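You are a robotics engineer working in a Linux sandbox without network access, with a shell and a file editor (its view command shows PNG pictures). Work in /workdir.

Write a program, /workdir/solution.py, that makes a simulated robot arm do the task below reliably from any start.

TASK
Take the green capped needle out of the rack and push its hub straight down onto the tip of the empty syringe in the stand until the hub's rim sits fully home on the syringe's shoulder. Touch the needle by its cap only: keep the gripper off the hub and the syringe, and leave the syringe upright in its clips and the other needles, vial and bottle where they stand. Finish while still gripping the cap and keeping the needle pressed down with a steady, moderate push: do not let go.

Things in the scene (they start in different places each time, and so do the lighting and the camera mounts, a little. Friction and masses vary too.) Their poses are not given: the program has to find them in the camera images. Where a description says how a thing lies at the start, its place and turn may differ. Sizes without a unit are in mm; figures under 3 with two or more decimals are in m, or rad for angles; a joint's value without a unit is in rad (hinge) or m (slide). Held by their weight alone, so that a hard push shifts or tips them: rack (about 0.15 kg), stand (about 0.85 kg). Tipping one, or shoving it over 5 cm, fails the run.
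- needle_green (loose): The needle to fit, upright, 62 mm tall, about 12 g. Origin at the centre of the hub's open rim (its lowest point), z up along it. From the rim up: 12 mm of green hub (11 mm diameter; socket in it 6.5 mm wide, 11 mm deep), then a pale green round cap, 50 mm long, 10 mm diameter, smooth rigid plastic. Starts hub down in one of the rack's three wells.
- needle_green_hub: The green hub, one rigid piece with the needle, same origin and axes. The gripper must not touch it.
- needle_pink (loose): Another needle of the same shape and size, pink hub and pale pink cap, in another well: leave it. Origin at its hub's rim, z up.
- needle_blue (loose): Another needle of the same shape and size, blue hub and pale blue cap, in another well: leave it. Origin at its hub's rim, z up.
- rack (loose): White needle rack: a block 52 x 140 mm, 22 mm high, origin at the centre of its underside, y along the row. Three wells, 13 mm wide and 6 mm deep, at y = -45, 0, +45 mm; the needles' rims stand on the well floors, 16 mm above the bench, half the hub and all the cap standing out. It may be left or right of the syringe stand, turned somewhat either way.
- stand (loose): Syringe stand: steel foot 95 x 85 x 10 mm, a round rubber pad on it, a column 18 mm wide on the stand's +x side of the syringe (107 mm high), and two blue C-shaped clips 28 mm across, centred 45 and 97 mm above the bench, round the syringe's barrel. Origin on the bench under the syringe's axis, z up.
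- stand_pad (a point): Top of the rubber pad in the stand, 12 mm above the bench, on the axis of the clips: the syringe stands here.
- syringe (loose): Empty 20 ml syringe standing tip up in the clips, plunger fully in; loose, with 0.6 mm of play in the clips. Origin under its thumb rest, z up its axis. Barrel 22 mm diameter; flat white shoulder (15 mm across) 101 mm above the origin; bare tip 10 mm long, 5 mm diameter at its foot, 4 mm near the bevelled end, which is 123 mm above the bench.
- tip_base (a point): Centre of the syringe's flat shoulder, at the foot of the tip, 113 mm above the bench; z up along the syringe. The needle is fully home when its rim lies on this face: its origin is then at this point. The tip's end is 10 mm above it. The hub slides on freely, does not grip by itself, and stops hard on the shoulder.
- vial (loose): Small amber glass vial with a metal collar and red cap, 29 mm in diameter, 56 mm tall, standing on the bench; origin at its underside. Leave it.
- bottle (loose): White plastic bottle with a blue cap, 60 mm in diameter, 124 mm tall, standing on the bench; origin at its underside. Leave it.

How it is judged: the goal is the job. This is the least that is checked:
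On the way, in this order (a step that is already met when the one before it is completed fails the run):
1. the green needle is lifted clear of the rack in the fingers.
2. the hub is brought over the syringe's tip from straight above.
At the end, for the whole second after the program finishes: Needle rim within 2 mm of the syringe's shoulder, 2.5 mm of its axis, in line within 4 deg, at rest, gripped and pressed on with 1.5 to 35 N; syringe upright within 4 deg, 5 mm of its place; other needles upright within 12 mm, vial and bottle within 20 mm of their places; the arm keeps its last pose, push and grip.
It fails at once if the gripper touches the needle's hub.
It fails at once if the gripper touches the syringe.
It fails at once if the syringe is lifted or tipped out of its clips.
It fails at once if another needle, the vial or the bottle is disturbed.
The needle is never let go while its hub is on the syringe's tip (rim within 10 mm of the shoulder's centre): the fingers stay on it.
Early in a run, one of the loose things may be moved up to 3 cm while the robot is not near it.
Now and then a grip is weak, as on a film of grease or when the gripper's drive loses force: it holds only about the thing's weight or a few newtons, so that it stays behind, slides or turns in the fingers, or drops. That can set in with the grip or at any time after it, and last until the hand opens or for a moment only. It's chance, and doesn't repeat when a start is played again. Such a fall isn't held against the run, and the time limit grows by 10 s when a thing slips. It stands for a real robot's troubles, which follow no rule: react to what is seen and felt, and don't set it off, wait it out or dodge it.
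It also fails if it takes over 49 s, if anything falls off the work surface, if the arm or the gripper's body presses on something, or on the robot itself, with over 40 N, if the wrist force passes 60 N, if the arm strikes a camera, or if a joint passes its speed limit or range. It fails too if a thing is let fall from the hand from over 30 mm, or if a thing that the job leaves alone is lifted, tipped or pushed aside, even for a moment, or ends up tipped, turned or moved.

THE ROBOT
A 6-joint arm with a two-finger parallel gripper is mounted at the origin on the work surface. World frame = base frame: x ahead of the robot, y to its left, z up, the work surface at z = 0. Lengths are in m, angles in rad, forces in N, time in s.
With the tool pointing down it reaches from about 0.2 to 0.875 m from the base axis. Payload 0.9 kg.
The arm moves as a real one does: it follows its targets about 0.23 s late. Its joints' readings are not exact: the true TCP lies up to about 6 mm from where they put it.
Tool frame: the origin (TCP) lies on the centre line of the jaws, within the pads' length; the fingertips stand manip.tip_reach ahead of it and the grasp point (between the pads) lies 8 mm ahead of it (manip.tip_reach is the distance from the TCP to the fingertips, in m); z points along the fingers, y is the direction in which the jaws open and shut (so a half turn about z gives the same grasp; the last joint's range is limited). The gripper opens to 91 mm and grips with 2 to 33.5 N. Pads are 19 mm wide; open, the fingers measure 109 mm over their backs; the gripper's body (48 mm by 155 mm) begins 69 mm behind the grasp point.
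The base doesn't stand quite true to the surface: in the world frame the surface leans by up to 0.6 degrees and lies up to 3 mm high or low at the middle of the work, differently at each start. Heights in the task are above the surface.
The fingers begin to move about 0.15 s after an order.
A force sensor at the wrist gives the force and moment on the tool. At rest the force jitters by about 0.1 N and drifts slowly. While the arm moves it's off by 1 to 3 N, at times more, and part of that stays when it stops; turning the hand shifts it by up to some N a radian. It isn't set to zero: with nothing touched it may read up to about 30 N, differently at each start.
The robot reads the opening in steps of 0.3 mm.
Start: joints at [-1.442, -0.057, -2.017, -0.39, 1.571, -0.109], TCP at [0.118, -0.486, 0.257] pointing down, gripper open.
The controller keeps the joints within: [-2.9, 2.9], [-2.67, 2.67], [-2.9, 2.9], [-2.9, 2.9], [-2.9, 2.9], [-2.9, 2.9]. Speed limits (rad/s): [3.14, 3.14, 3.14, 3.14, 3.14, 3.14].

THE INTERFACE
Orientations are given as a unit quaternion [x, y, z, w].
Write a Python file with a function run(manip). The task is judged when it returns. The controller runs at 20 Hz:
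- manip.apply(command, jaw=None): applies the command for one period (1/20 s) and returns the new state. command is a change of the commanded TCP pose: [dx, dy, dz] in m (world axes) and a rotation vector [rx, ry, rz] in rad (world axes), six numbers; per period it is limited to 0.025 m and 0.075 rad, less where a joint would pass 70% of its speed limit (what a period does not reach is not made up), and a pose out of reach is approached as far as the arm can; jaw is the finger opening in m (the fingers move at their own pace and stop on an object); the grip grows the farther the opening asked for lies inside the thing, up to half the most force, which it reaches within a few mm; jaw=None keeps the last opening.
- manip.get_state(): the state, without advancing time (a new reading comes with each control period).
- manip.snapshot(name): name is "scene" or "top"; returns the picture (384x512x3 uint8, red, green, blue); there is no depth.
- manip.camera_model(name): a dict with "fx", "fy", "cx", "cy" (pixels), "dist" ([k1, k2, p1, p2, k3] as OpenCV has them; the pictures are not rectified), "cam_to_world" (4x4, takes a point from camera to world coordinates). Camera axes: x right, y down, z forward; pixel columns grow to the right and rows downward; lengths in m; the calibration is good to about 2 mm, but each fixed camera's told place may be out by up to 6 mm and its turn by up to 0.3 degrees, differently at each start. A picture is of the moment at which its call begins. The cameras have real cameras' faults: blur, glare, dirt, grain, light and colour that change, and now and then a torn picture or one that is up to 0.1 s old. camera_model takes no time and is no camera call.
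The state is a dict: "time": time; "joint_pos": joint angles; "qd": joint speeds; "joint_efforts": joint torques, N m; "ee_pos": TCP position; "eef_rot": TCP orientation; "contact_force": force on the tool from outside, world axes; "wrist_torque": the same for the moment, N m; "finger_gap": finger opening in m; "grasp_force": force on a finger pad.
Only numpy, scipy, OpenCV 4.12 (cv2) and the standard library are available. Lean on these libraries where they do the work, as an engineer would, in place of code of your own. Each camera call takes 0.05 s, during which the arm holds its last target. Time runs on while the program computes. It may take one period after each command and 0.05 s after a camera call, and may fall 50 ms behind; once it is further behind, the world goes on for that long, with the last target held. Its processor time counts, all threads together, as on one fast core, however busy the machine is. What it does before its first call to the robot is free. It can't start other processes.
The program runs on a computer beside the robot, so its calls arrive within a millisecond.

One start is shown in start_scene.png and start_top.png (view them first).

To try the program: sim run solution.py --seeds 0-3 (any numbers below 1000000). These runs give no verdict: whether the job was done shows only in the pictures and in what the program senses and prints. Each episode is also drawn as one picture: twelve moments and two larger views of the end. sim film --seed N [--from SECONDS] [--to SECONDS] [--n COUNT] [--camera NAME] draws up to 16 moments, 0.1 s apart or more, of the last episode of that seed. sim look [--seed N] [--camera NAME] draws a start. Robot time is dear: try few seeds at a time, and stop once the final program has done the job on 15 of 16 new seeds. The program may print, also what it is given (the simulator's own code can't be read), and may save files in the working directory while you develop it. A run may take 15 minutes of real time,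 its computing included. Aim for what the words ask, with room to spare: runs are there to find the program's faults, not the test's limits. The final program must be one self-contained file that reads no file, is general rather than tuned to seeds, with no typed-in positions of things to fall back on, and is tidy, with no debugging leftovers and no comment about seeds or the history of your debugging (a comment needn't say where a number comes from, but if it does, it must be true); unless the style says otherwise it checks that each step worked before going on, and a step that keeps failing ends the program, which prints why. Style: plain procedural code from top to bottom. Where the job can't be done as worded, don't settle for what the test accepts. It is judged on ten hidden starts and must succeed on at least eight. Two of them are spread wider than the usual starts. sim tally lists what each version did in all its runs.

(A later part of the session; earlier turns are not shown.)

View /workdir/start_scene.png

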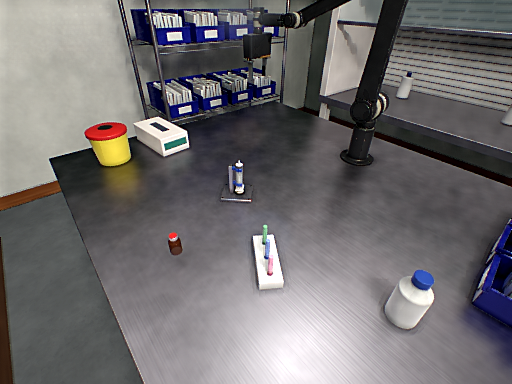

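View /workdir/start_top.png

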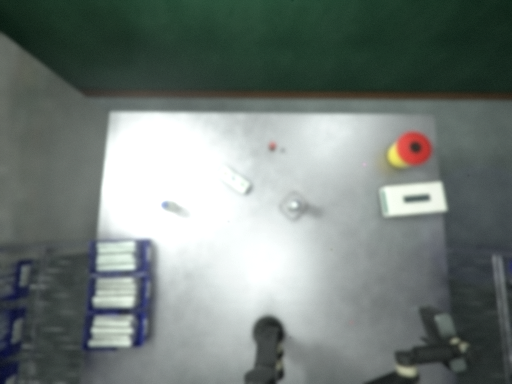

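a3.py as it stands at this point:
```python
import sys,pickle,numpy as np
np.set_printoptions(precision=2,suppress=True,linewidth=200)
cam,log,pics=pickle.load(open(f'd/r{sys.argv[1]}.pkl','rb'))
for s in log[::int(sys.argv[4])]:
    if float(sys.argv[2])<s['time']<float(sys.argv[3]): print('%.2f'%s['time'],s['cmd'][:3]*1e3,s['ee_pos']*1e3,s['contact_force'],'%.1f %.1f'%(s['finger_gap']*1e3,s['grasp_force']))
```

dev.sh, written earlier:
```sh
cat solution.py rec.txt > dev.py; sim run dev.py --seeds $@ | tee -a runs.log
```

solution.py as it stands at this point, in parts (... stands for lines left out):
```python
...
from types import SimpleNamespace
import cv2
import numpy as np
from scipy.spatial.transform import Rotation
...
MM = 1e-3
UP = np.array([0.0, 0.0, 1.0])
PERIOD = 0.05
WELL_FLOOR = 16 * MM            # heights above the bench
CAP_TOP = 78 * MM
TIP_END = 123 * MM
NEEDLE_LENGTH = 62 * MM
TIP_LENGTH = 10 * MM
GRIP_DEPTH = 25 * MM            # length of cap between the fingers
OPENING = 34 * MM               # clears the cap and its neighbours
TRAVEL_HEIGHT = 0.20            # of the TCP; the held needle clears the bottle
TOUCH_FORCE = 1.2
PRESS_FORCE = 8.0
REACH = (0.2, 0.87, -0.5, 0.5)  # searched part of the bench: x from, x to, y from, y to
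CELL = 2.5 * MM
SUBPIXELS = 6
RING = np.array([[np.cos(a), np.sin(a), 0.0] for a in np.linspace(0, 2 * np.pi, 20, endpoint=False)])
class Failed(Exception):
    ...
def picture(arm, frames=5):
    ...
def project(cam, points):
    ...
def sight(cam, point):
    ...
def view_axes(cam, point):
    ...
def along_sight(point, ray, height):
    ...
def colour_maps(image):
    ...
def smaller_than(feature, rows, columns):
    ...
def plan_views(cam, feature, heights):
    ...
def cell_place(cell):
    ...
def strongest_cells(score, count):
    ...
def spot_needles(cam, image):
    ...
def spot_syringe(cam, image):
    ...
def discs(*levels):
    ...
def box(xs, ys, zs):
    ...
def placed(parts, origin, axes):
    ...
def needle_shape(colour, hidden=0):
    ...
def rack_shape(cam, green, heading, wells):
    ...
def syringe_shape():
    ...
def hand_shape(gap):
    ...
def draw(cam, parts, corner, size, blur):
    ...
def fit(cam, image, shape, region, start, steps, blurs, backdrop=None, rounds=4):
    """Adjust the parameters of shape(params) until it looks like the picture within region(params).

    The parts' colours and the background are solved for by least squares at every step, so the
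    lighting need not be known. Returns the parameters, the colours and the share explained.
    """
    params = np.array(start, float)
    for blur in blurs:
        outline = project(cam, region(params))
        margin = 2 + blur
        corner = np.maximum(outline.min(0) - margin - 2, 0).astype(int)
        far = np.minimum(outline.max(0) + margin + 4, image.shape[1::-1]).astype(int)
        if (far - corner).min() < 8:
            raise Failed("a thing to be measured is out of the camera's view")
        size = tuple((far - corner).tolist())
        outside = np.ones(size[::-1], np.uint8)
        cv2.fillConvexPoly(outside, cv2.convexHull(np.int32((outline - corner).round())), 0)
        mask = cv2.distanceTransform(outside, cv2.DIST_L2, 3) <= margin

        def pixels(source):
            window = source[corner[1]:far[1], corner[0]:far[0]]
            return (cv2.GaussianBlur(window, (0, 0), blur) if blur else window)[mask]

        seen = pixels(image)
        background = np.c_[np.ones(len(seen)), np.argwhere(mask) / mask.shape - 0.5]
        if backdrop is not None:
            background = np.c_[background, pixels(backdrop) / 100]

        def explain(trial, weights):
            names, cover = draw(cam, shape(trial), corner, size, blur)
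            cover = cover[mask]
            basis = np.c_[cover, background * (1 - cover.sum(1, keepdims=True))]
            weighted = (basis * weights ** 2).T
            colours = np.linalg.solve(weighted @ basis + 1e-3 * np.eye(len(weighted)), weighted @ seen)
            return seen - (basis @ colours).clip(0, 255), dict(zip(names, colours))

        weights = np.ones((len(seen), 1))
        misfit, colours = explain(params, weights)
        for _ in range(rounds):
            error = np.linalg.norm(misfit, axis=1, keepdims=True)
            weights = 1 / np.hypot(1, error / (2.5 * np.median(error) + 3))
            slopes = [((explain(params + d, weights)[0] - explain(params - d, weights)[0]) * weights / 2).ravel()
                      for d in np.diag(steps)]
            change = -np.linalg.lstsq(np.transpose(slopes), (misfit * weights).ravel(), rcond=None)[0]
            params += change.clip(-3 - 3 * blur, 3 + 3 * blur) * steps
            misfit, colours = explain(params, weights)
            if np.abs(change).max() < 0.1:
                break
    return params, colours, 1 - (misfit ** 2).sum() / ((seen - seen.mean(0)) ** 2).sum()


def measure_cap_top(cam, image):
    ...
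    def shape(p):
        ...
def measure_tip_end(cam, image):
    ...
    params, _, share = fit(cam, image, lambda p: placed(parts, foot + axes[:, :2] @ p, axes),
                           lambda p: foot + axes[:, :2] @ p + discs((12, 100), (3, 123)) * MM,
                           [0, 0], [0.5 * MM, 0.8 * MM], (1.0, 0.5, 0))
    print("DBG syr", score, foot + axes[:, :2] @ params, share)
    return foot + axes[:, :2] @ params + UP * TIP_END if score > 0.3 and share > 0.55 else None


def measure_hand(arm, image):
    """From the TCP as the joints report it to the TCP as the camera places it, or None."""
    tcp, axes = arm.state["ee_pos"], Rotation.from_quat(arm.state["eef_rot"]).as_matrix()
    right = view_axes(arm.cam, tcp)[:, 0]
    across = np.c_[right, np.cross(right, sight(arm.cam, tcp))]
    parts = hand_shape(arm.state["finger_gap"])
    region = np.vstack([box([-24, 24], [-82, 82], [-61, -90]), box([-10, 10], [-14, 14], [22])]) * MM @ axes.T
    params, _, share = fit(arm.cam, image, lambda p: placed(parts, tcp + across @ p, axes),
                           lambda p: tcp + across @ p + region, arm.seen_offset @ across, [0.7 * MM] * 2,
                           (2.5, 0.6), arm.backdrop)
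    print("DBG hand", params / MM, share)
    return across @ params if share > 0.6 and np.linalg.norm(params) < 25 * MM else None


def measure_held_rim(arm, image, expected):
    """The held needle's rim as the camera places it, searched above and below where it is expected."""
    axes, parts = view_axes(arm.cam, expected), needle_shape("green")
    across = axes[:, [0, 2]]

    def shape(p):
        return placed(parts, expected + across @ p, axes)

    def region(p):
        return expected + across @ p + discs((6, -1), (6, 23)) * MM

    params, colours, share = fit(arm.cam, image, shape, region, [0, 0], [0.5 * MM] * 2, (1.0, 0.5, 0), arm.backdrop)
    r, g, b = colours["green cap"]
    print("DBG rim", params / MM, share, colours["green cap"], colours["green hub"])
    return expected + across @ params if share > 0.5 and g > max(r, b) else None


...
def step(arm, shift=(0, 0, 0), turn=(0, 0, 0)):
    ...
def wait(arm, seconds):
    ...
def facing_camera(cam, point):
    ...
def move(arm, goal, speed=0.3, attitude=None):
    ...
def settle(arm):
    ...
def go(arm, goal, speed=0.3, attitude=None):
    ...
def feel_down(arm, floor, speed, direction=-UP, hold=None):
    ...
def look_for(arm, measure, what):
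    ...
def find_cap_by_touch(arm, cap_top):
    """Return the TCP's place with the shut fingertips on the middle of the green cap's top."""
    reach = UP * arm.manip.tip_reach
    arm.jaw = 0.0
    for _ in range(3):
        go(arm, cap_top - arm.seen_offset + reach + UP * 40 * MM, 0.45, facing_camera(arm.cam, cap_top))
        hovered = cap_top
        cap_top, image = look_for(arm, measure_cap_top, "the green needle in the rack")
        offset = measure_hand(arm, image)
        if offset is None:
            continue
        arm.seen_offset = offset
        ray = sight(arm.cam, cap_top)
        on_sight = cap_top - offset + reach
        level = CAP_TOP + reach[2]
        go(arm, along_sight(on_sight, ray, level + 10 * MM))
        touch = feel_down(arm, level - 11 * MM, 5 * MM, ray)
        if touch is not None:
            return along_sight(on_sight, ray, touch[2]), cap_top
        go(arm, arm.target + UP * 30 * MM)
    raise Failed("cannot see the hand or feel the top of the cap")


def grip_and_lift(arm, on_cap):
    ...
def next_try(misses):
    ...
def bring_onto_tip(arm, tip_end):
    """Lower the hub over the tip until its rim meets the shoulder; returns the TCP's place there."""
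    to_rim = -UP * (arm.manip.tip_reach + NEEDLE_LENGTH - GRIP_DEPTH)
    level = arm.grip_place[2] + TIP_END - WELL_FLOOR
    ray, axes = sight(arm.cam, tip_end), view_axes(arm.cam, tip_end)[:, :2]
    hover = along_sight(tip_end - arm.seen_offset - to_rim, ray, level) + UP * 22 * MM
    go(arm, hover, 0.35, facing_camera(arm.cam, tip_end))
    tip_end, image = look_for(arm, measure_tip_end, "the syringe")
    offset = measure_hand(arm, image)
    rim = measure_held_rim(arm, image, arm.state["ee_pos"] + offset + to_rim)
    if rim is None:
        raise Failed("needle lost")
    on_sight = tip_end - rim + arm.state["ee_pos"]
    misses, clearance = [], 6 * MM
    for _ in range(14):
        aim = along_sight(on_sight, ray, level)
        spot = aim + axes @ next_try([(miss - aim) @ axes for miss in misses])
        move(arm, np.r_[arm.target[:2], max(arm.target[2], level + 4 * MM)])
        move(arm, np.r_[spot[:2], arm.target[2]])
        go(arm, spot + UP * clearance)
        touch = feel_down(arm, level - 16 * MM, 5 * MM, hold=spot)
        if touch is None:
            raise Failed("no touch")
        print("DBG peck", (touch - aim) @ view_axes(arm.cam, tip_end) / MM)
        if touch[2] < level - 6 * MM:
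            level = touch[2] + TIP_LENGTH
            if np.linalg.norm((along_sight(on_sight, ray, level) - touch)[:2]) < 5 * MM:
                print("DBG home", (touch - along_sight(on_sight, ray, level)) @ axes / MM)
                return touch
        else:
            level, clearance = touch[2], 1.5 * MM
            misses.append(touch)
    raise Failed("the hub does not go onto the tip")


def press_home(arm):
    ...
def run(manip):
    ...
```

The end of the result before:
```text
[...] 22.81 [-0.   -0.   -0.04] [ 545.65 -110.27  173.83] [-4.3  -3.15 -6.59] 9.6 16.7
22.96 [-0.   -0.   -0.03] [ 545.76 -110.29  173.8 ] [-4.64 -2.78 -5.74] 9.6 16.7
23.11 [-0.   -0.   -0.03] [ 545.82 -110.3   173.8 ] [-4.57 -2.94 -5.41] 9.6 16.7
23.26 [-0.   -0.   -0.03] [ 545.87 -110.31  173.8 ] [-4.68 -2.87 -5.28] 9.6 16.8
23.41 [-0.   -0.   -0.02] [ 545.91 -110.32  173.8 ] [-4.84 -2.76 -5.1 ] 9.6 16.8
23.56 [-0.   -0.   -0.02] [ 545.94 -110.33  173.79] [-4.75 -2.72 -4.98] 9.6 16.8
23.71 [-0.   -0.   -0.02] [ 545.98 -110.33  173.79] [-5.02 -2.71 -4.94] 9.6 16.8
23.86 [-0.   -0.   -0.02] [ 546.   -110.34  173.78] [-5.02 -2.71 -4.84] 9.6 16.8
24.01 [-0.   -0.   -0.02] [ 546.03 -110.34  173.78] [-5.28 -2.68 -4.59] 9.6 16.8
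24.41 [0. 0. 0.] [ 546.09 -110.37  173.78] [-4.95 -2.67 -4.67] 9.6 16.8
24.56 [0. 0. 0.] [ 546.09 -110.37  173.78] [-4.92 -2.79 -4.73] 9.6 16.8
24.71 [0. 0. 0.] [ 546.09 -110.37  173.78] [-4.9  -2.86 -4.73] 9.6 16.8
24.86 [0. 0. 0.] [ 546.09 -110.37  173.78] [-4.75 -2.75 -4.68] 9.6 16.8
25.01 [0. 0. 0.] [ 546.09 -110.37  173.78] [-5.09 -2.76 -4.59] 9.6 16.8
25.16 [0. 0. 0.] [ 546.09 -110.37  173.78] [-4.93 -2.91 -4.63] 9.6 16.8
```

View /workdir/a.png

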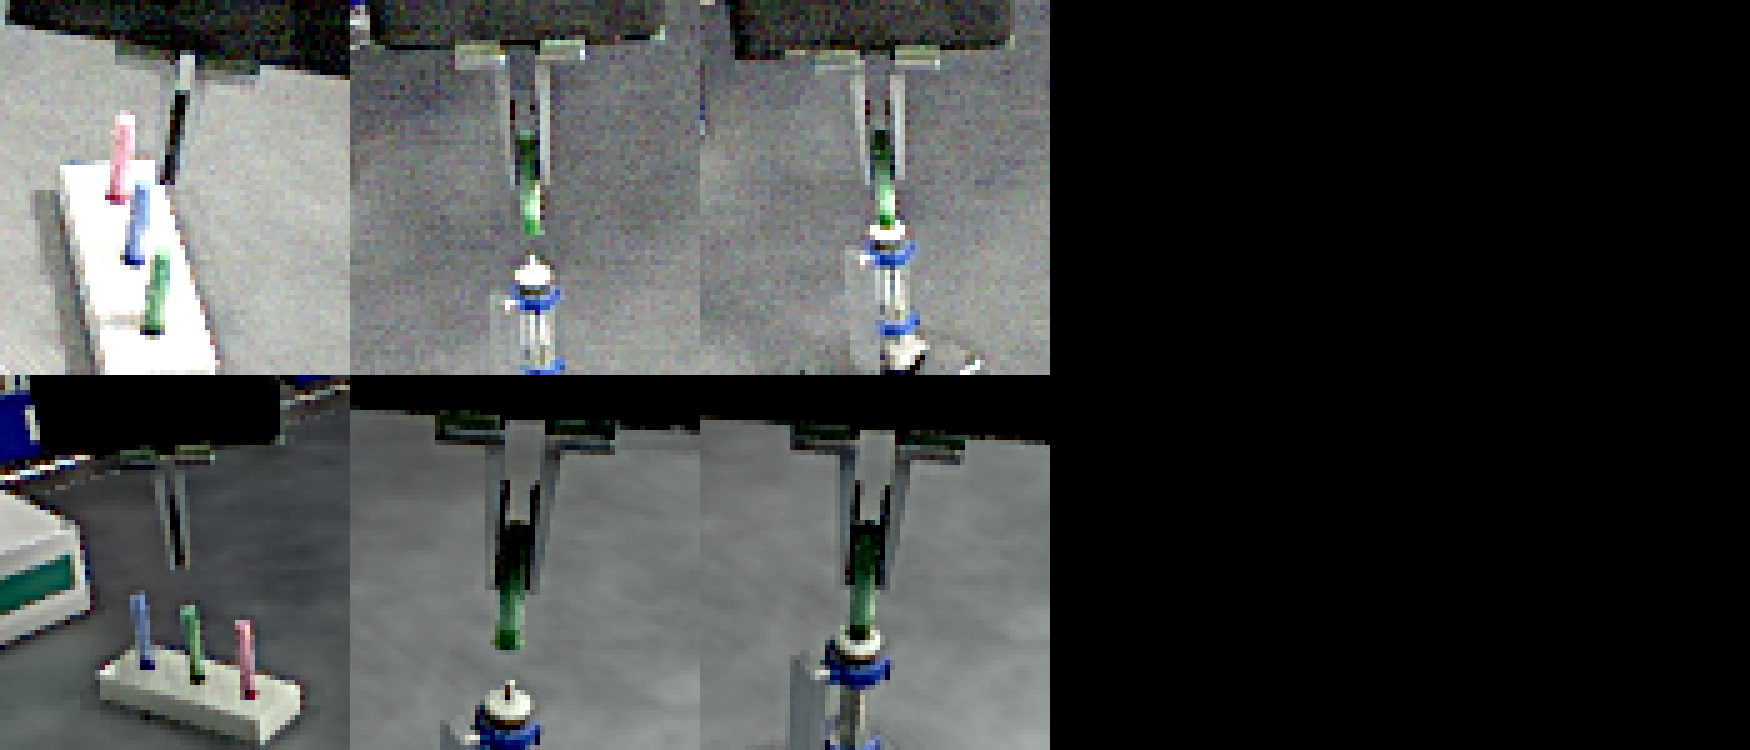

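```bash
cd /workdir; python3 - <<'E'
s=open('solution.py').read()
s=s.replace("""        move(arm, np.r_[arm.target[:2], max(arm.target[2], level + 4 * MM)])
""","""        move(arm, np.r_[arm.target[:2], max(arm.target[2], level + 4 * MM)])
        while arm.state["ee_pos"][2] < level + 1 * MM:
            step(arm)
""").replace("share > 0.5 and g >","share > 0.3 and g >")
open('solution.py','w').write(s)
E
sh dev.sh 2-9 | grep -v drawn; sim tally | tail -3
```

```text
seed 2: ran (28.12 s, 0.57 s of it while the program computed)
  peaks (forces smoothed over 0.04 s; joint_speed as a share of its limit): {'wrist_N': 5.91, 'joint_speed': 0.38}
  printed:
    DBG rack 0.5032352 [0.583 0.184 4.597] 0.8489836440622794
    DBG rack 0.530463 [0.583 0.185 4.595] 0.8067180122336275
    DBG hand [ 0.295 -1.441] 0.9628813106516267
    DBG touch 7.575 [585.125 185.292 100.615] [0.261 0.292 1.442]
    DBG grip 10.375 0.009599 16.73152506351471 [  0.029   0.177 -24.844]
    DBG syr 0.7410547137260437 [ 0.7   -0.149  0.   ] 0.9020885599537027
    DBG hand [ 1.932 -7.107] 0.8947651395649527
    DBG rim [0.72  2.597] 0.8792569196188315 [148.252 218.069 154.153] [ 70.355 142.974  72.862]
    DBG touch 18.025 [ 701.821 -152.777  180.961] [-0.301 -0.007  1.612]
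    DBG peck [-0.304 -0.393 -1.809]
    DBG touch 22.575 [ 700.576 -156.412  171.239] [-0.198 -0.063  1.284]
    DBG peck [-0.452  0.493 -9.722]
    DBG home [-0.451  0.948]
    DBG press [-0.557 -0.061  5.985]
    DBG after [-0.578 -0.165  5.994] 26.825
    TAG 93873_505
seed 3: ran (25.25 s, 0.5 s of it while the program computed)
  peaks (forces smoothed over 0.04 s; joint_speed as a share of its limit): {'wrist_N': 6.82, 'joint_speed': 0.3}
  printed:
    DBG rack 0.32998395 [ 0.576 -0.263  4.941] 0.9552653368521847
    DBG rack 0.3262591 [ 0.576 -0.263  4.941] 0.9524083023120562
    DBG hand [-0.352  0.891] 0.9409295224641877
    DBG touch 8.55 [ 576.865 -260.921   97.172] [-0.074  0.061  1.629]
    DBG grip 11.45 0.009599 16.747080981731415 [  0.241   0.179 -24.822]
    DBG syr 0.7442127466201782 [0.54  0.088 0.   ] 0.8852594435439157
    DBG hand [-1.412  0.689] 0.8015513153942597
    DBG rim [-0.106 -1.237] 0.8911685000492804 [189.752 231.675 200.556] [ 85.129 171.786  92.718]
    DBG touch 19.7 [538.815  89.061 169.44 ] [-0.012 -0.051  1.396]
    DBG peck [-0.053 -0.328 -9.91 ]
    DBG home [-0.056 -0.209]
    DBG press [-0.933 -0.06   6.91 ]
    DBG after [-1.015  0.144  6.822] 23.95
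    TAG 93367_449
seed 4: ran (15.59 s, 0.59 s of it while the program computed)
  peaks (forces smoothed over 0.04 s; joint_speed as a share of its limit): {'wrist_N': 2.71, 'joint_speed': 0.35}
  printed:
    DBG rack 0.5463948 [0.613 0.164 4.33 ] 0.881343948897106
    DBG rack 0.54011637 [0.613 0.164 4.333] 0.8156235016960135
    DBG hand [-1.302  4.365] 0.9768855673580872
    DBG touch 7.325 [620.812 173.472 102.929] [0.164 0.01  1.663]
    DBG grip 10.225 0.009599 16.72917366027832 [ -0.044   0.296 -24.922]
    DBG syr 0.8782193660736084 [ 0.561 -0.287  0.   ] 0.8684120558452105
    DBG hand [-0.585  3.201] 0.9391203927960952
    DBG rim [ 0.676 -0.462] 0.17685591900844622 [37.601 57.277 42.021] [17.532 42.053 22.705]
    Stopped: needle lost
    TAG 93953_259
seed 5: ran (27.35 s, 0.55 s of it while the program computed)
  peaks (forces smoothed over 0.04 s; joint_speed as a share of its limit): {'wrist_N': 6.71, 'joint_speed': 0.36}
  printed:
    DBG rack 0.52388626 [ 0.413 -0.208  1.422] 0.9262427563988064
    DBG rack 0.51877606 [ 0.413 -0.208  1.426] 0.921189535716195
    DBG hand [-3.398  5.897] 0.8253420440683805
    DBG touch 8.525 [ 417.859 -197.683   96.13 ] [0.273 0.444 1.7  ]
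    DBG grip 11.325 0.008275000000000001 15.749743692576885 [  0.113  -0.041 -24.848]
    DBG syr 0.9367168545722961 [0.498 0.28  0.   ] 0.8343447074903564
    DBG hand [-4.459  0.135] 0.8892864066407785
    DBG rim [-0.933  5.934] 0.3099402130075173 [66.304 87.596 63.067] [66.318 97.164 56.481]
    DBG touch 17.8 [502.578 287.976 182.826] [0.067 0.046 1.25 ]
    DBG peck [ 0.187 -0.527  4.545]
    DBG touch 21.8 [507.417 289.435 173.155] [-0.043 -0.233  1.587]
    DBG peck [-0.194 -0.425 -9.672]
    DBG home [-0.194 -0.053]
    DBG press [-0.899 -0.716  5.983]
    DBG after [-0.929 -0.85   6.125] 26.05
    TAG 92677_490
seed 6: ran (26.73 s, 0.63 s of it while the program computed)
  peaks (forces smoothed over 0.04 s; joint_speed as a share of its limit): {'wrist_N': 6.96, 'joint_speed': 0.44}
  printed:
    DBG rack 0.53421944 [0.493 0.275 4.668] 0.9077216533719588
    DBG rack 0.5188152 [0.493 0.275 4.669] 0.8974229239241409
    DBG hand [-3.014  0.483] 0.977288680932511
    DBG touch 7.2 [499.117 280.719 103.4  ] [ 0.076 -0.15   1.26 ]
    DBG grip 10.0 0.009599 16.747556626796722 [  0.119   0.008 -24.829]
    DBG syr 0.9659327268600464 [ 0.571 -0.107  0.   ] 0.897154333872137
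    DBG hand [-4.181 -0.159] 0.9082165499767133
    DBG rim [-0.195  2.96 ] 0.3604677159594031 [49.641 66.191 44.735] [27.596 36.644 24.818]
    DBG touch 16.8333 [575.685 -92.087 184.233] [ 0.059 -0.175  1.525]
    DBG peck [-0.402 -0.345 -1.338]
    DBG touch 21.1833 [574.306 -94.292 174.46 ] [-0.398 -0.303  1.726]
    DBG peck [-0.417  0.069 -9.773]
    DBG home [-0.417  0.439]
    DBG press [-1.055 -0.278  6.197]
    DBG after [-1.133 -0.355  6.382] 25.4333
    TAG 92579_476
seed 7: ran (26.57 s, 0.62 s of it while the program computed)
  peaks (forces smoothed over 0.04 s; joint_speed as a share of its limit): {'wrist_N': 6.24, 'joint_speed': 0.34}
  printed:
    DBG rack 0.64135987 [ 0.66  -0.137  4.708] 0.916291522651247
    DBG rack 0.6347094 [ 0.66  -0.137  4.708] 0.915120843896983
    DBG hand [3.086 0.547] 0.954819817806183
    DBG touch 7.7417 [ 666.023 -133.245  101.066] [0.178 0.711 1.408]
    DBG grip 10.6417 0.009599 16.732117831707 [  0.066  -0.038 -24.863]
    DBG syr 0.7721368074417114 [0.608 0.244 0.   ] 0.9494443985737634
    DBG hand [-1.161  1.595] 0.8930493221487116
    DBG rim [-0.224 -1.003] 0.44441995644514287 [ 76.404 109.273  80.911] [35.427 74.898 41.104]
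    DBG touch 16.9667 [611.896 247.633 185.63 ] [-0.312  0.07   1.467]
    DBG peck [-0.136 -0.416  2.426]
    DBG touch 21.0167 [614.057 249.138 175.975] [-0.232  0.104  1.215]
    DBG peck [-0.041 -0.759 -9.655]
    DBG home [-0.036 -0.434]
    DBG press [-0.657 -0.     5.94 ]
    DBG after [-0.855 -0.093  6.086] 25.2667
    TAG 91224_473
seed 8: ran (28.19 s, 0.69 s of it while the program computed)
  peaks (forces smoothed over 0.04 s; joint_speed as a share of its limit): {'wrist_N': 6.52, 'joint_speed': 0.61}
  printed:
    DBG rack 0.62426794 [0.325 0.368 5.428] 0.8340917788353251
    DBG rack 0.6281065 [0.325 0.368 5.425] 0.8542006655797508
    DBG hand [-1.613 -5.076] 0.9326821314909639
    DBG touch 8.0417 [320.305 369.188  99.91 ] [0.295 0.162 1.502]
    DBG grip 10.8417 0.009599 16.733568906784058 [  0.14    0.024 -24.854]
    DBG syr 0.6664485335350037 [ 0.595 -0.063  0.   ] 0.8634916258092502
    DBG hand [-4.233 -0.962] 0.903902821652181
    DBG rim [0.343 0.459] 0.9372491136011714 [61.128 61.153 50.64 ] [54.973 55.434 57.784]
    DBG touch 18.2917 [594.509 -57.107 181.772] [ 0.218 -0.063  1.306]
    DBG peck [-0.23  -0.359 -0.285]
    DBG touch 22.6417 [593.693 -58.765 171.992] [0.125 0.15  1.359]
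    DBG peck [-0.495  0.981 -9.779]
    DBG home [-0.499  1.358]
    DBG press [-0.456 -0.484  6.238]
    DBG after [-0.601 -0.417  6.405] 26.8917
    TAG 95537_504
seed 9: ran (24.66 s, 0.56 s of it while the program computed)
  peaks (forces smoothed over 0.04 s; joint_speed as a share of its limit): {'wrist_N': 7.07, 'joint_speed': 0.31}
  printed:
    DBG rack 0.5248809 [ 0.507 -0.113  5.029] 0.9040467358736105
    DBG rack 0.5635604 [ 0.507 -0.113  5.031] 0.8991847847072246
    DBG hand [ 3.447 -1.61 ] 0.9129207236021183
    DBG touch 7.8667 [ 510.824 -114.367  100.   ] [0.073 0.346 1.279]
    DBG grip 10.7167 0.009599 16.749173998832703 [  0.117   0.014 -24.851]
    DBG syr 0.5994938611984253 [0.531 0.135 0.   ] 0.8455658047267204
    DBG hand [-0.246  0.476] 0.8986265349020686
    DBG rim [0.731 0.043] 0.33003467671363595 [ 87.314 115.905  79.353] [ 65.288 106.584  55.163]
    DBG touch 19.1083 [535.892 138.387 171.244] [-0.163 -0.366  1.676]
    DBG peck [ -0.176  -0.267 -10.905]
    DBG home [-0.173 -1.509]
    DBG press [-0.957  0.031  6.338]
    DBG after [-1.17   0.086  6.49 ] 23.3583
    TAG 93129_436
8 run
version 3, dev.py: 2 runs, on seeds 0-1; peak wrist force 7 N, highest fall 0 mm, largest shift of a thing to be left alone 1 mm
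version 4, dev.py: 8 runs, on seeds 2-9; peak wrist force 7 N, highest fall 0 mm, largest shift of a thing to be left alone 1 mm
The program as it stands hasn't run.
```

```bash
cd /workdir; cat > a4.py <<'E'
import sys,pickle,numpy as np,cv2
from solution import project
o=[]
for t in sys.argv[1:]:
    cam,log,pics=pickle.load(open(f'd/r{t}.pkl','rb'))
    for s,im in (pics[2],pics[-1]):
        u,v=project(cam,s['ee_pos']).round().astype(int)
        c=np.pad(np.float32(im),((50,50),(50,50),(0,0)))[v+50-14:v+50+42,u+50-14:u+50+14,::-1]
        o.append(cv2.resize(np.uint8(255*(c/255)**.7),None,fx=8,fy=8,interpolation=0))
while len(o)%8:o.append(o[0]*0)
cv2.imwrite('a.png',np.vstack([np.hstack(o[i:i+8]) for i in range(0,len(o),8)]))
E
python3 a4.py $(grep TAG runs.log | tail -8 | awk '{print $2}'); python3 a3.py 92677_490 9.5 27 5
```

View /workdir/a.png

```text
9.62 [ 0.01 -0.03 -3.48] [ 418.13 -197.96  100.57] [  1.14 -12.85  -1.03] 34.1 0.0
9.88 [ 0.   -0.02 -2.45] [ 418.25 -198.     87.63] [  0.56 -12.84  -1.53] 34.1 0.0
10.12 [0. 0. 0.] [ 417.61 -197.68   74.28] [  1.19 -12.72  -1.4 ] 34.1 0.0
10.38 [0. 0. 0.] [ 417.7  -197.73   71.7 ] [  0.95 -13.19  -1.49] 34.1 0.0
10.62 [0. 0. 0.] [ 417.71 -197.67   71.39] [  1.13 -12.76  -1.66] 34.1 0.0
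10.88 [0. 0. 0.] [ 417.65 -197.71   71.31] [  1.   -12.92  -1.48] 13.9 0.0
11.12 [0. 0. 0.] [ 417.55 -197.85   71.28] [  1.1  -13.03  -1.54] 8.3 15.7
11.38 [0.   0.   0.47] [ 417.55 -197.86   71.28] [  1.08 -12.94  -1.49] 8.3 15.7
11.62 [0.   0.   2.72] [ 416.74 -197.34   72.47] [  1.53 -12.95  -1.25] 8.3 15.8
11.88 [0.   0.   0.47] [ 417.11 -197.56   83.54] [  1.13 -14.1   -0.92] 8.3 15.8
12.12 [ 0.    0.   10.13] [ 417.16 -197.57   94.66] [  2.05 -12.66  -1.57] 8.3 15.8
12.38 [ 0.    0.   10.13] [ 417.9  -198.03  132.02] [  2.34 -13.71  -0.9 ] 8.3 15.8
12.62 [0.14 0.78 0.  ] [ 418.52 -198.42  180.31] [  1.06 -13.62  -1.55] 8.3 15.8
12.88 [1.38 7.56 0.  ] [ 417.82 -194.52  197.38] [  0.76 -12.95  -2.5 ] 8.3 15.8
13.12 [ 2.28 12.52  0.01] [ 424.74 -164.94  200.82] [  0.6  -11.91  -3.05] 8.3 15.8
13.38 [ 2.85 15.63  0.01] [ 435.66 -109.57  201.09] [ -0.06 -12.11  -1.02] 8.3 15.8
13.62 [ 3.08 16.92  0.01] [448.24 -36.13 200.33] [ -0.1  -11.38  -3.33] 8.3 15.8
13.88 [ 2.98 16.37  0.01] [463.41  46.21 200.58] [ -0.51 -14.13  -1.45] 8.3 15.8
14.12 [ 2.55 13.98  0.01] [477.89 129.67 200.88] [ -2.15 -10.55  -0.26] 8.3 15.8
14.38 [1.78 9.76 0.01] [490.73 202.57 201.29] [  1.18 -13.18  -3.18] 8.3 15.8
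14.62 [0.68 3.71 0.  ] [499.71 257.15 201.21] [  1.1  -11.92  -0.89] 8.3 15.8
14.88 [0. 0. 0.] [504.35 283.69 200.84] [  0.04 -11.78  -1.68] 8.3 15.8
15.12 [0. 0. 0.] [505.81 287.82 200.27] [ -0.29 -12.02  -1.63] 8.3 15.8
15.85 [0. 0. 0.] [506.11 288.32 200.11] [ -0.17 -12.02  -1.63] 8.3 15.8
16.10 [-0.    0.   -3.93] [505.19 288.44 199.96] [ -0.06 -11.99  -1.  ] 8.3 15.8
16.35 [0. 0. 0.] [502.75 288.01 191.82] [ -0.24 -12.03  -0.79] 8.3 15.8
16.60 [0. 0. 0.] [502.24 287.82 185.37] [  0.31 -11.67  -1.91] 8.3 15.8
16.85 [0. 0. 0.] [502.23 287.82 184.49] [ -0.12 -11.95  -1.39] 8.3 15.8
17.10 [-0.   -0.02 -0.25] [502.19 287.81 184.31] [ -0.18 -12.01  -1.24] 8.3 15.8
17.35 [-0.   -0.02 -0.25] [502.15 287.79 183.75] [ -0.17 -11.86  -1.23] 8.3 15.8
17.60 [-0.01 -0.02 -0.25] [502.31 287.86 182.98] [ -0.26 -12.01  -0.63] 8.3 15.8
17.85 [0.   0.   0.83] [502.68 287.99 182.73] [ -0.51 -12.18   1.33] 8.3 15.8
18.10 [0. 0. 0.] [501.16 287.34 182.87] [  0.51 -11.71  -0.5 ] 8.3 15.9
18.35 [1.26 0.52 0.  ] [501.08 287.3  184.54] [ -0.17 -11.42  -1.3 ] 8.3 15.8
18.60 [0. 0. 0.] [504.88 288.79 187.38] [  0.51 -11.69  -1.41] 8.3 15.8
18.85 [0. 0. 0.] [506.47 289.26 184.68] [ -0.06 -11.86  -1.57] 8.3 15.8
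19.10 [0. 0. 0.] [506.84 289.4  184.22] [ -0.1  -12.    -1.49] 8.3 15.8
19.35 [ 0.01  0.   -0.25] [506.93 289.44 184.12] [  0.06 -11.82  -1.45] 8.3 15.8
19.60 [-0.03 -0.01 -0.25] [507.32 289.62 183.7 ] [  0.1  -11.92  -1.43] 8.3 15.8
19.85 [-0.08 -0.03 -0.25] [507.48 289.69 182.86] [  0.17 -11.73  -1.32] 8.3 15.8
20.10 [ 0.02  0.01 -0.25] [506.7  289.33 180.95] [ -0.36 -12.13  -1.49] 8.3 15.8
20.35 [ 0.05  0.03 -0.25] [506.55 289.25 179.55] [  0.08 -12.17  -1.49] 8.3 15.8
20.60 [ 0.03  0.02 -0.25] [506.73 289.28 178.25] [  0.17 -11.85  -1.44] 8.3 15.8
20.85 [ 0.01  0.01 -0.25] [506.89 289.4  176.99] [  0.12 -12.07  -1.28] 8.3 15.8
21.10 [-0.    0.   -0.25] [506.98 289.46 175.74] [  0.09 -12.02  -1.02] 8.3 15.8
21.35 [-0.01 -0.   -0.25] [506.99 289.47 174.49] [  0.41 -11.6   -1.14] 8.3 15.8
21.60 [-0.   -0.   -0.25] [506.98 289.46 173.24] [ -0.07 -12.01  -1.05] 8.3 15.8
21.85 [-0.   -0.   -0.07] [507.6  289.43 173.13] [ -0.1  -11.92   0.72] 8.3 15.8
22.10 [-0.   -0.   -0.05] [507.29 289.17 173.01] [  0.28 -12.02   2.54] 8.3 15.8
22.35 [-0.   -0.   -0.06] [507.01 289.21 173.03] [  0.25 -11.81   1.94] 8.3 15.8
22.60 [-0.   -0.   -0.06] [507.04 289.18 173.04] [  0.1  -12.04   2.  ] 8.3 15.8
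22.85 [-0.   -0.   -0.06] [507.05 289.23 173.05] [ -0.08 -11.94   1.55] 8.3 15.8
23.10 [-0.   -0.   -0.07] [507.01 289.57 173.11] [  0.12 -12.1    0.77] 8.3 15.8
23.35 [-0.   -0.   -0.07] [507.15 289.43 173.08] [ -0.24 -12.17   1.44] 8.3 15.8
23.60 [-0.   -0.   -0.05] [507.36 289.6  173.03] [ -0.49 -12.28   3.38] 8.3 15.8
23.85 [-0.   -0.   -0.03] [507.5  289.71 173.01] [ -0.3  -12.59   3.92] 8.3 15.8
24.10 [-0.   -0.   -0.03] [507.59 289.75 173.  ] [ -0.55 -12.71   4.32] 8.3 15.8
24.35 [-0.   -0.   -0.03] [507.66 289.78 172.99] [ -0.72 -12.73   4.61] 8.3 15.8
24.60 [-0.   -0.   -0.02] [507.73 289.81 172.98] [ -0.84 -12.77   4.73] 8.3 15.8
25.10 [0. 0. 0.] [507.82 289.85 172.97] [ -0.9  -12.93   4.94] 8.3 15.8
25.35 [0. 0. 0.] [507.83 289.85 172.97] [ -0.78 -12.81   4.84] 8.3 15.8
25.60 [0. 0. 0.] [507.83 289.85 172.97] [ -0.81 -12.97   4.93] 8.3 15.8
25.85 [0. 0. 0.] [507.83 289.85 172.97] [ -0.73 -12.99   4.89] 8.3 15.8
```

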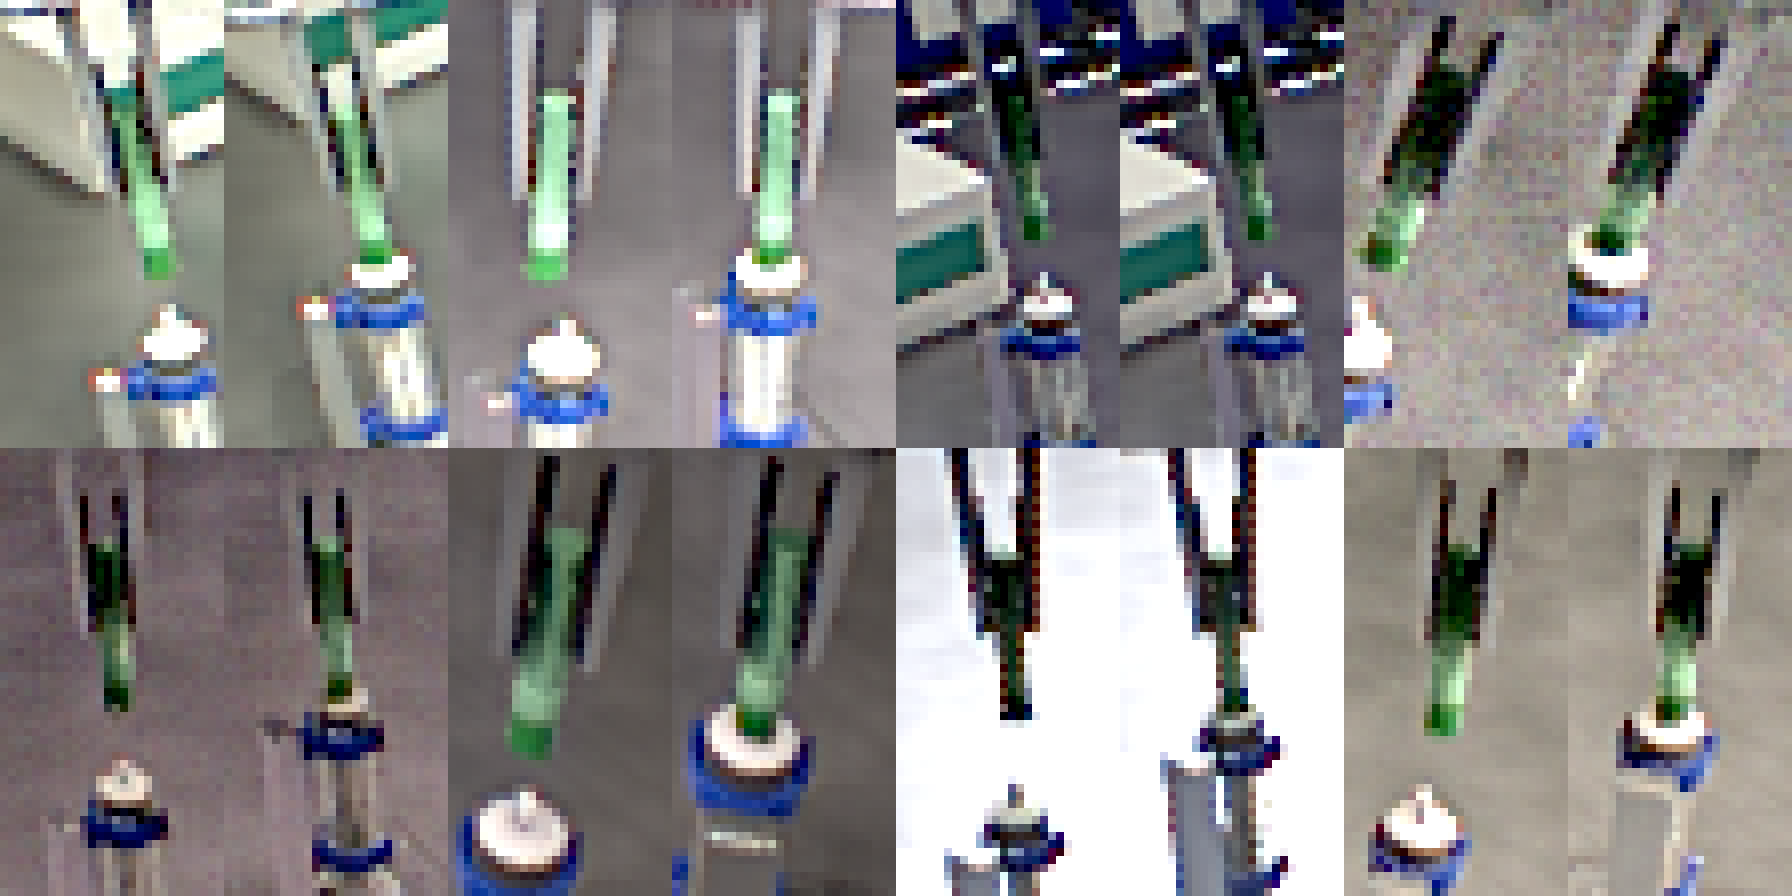

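```bash
cd /workdir; cat > t5.py <<'E'
import pickle,re,numpy as np,cv2,builtins
from types import SimpleNamespace as NS
src=open('solution.py').read()
src=src.replace("    return params, colours, 1 -","    dbg=np.zeros((2,)+mask.shape+(3,)); dbg[0][mask]=seen; dbg[1][mask]=seen-misfit; DBG.append(dbg)\n    return params, colours, 1 -")
DBG=[]
S={'DBG':DBG};exec(src,S)
np.set_printoptions(precision=2,suppress=True,linewidth=200)
tags=re.findall(r'TAG (\S+)',open('runs.log').read())
def load(t):
    cam,log,pics=pickle.load(open(f'd/r{t}.pkl','rb'));return cam,log,[(s,np.float32(i)) for s,i in pics]
def tile(dbgs,fn,z=5,n=4):
    H=max(d.shape[1] for d in dbgs);W=max(d.shape[2] for d in dbgs)
    T=[np.hstack([np.pad(x,((0,H-x.shape[0]),(0,W-x.shape[1]),(0,0))) for x in d]) for d in dbgs]
    while len(T)%n:T.append(T[0]*0)
    im=np.vstack([np.hstack(T[i:i+n]) for i in range(0,len(T),n)])
    cv2.imwrite(fn,cv2.resize(np.uint8(255*(im.clip(0,255)/255)**.6)[:,:,::-1],None,fx=z,fy=z,interpolation=0))
if __name__=='__main__':
  for t in tags[:10]:
    cam,log,pics=load(t)
    for s,im in pics[1:3]:
        S['measure_hand'](NS(cam=cam,state=s,seen_offset=np.zeros(3),backdrop=pics[0][1]),im)
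  tile(DBG,'a.png',3,4)
E
python3 t5.py
```

View /workdir/a.png

```text
DBG hand [-3.39  7.87] 0.9758182938485765
DBG hand [0.43 6.12] 0.773357791761325
DBG hand [-0.47 -4.81] 0.9420988901123617
DBG hand [-3.94 -3.6 ] 0.8934799770331363
DBG hand [ 0.27 -1.34] 0.9629033372291337
DBG hand [ 1.95 -7.13] 0.8939048398647895
DBG hand [-0.41  1.03] 0.9413271908785779
DBG hand [-1.52  0.9 ] 0.8013568552138517
DBG hand [-1.41  4.5 ] 0.9772761676515577
DBG hand [-0.77  3.09] 0.9409567354614508
DBG hand [-3.47  6.01] 0.8253105514705698
DBG hand [-4.62  0.21] 0.8925527552319789
DBG hand [-3.02  0.56] 0.9772551286423576
DBG hand [-4.11 -0.11] 0.9081125496589214
DBG hand [3.05 0.69] 0.9549467457355612
DBG hand [-1.33  1.74] 0.8929217065908223
DBG hand [-1.57 -4.95] 0.9328922071738427
DBG hand [-4.15 -0.89] 0.9060059010659324
DBG hand [ 3.39 -1.54] 0.9130172540987166
DBG hand [-0.58  0.5 ] 0.8973632165153965
```

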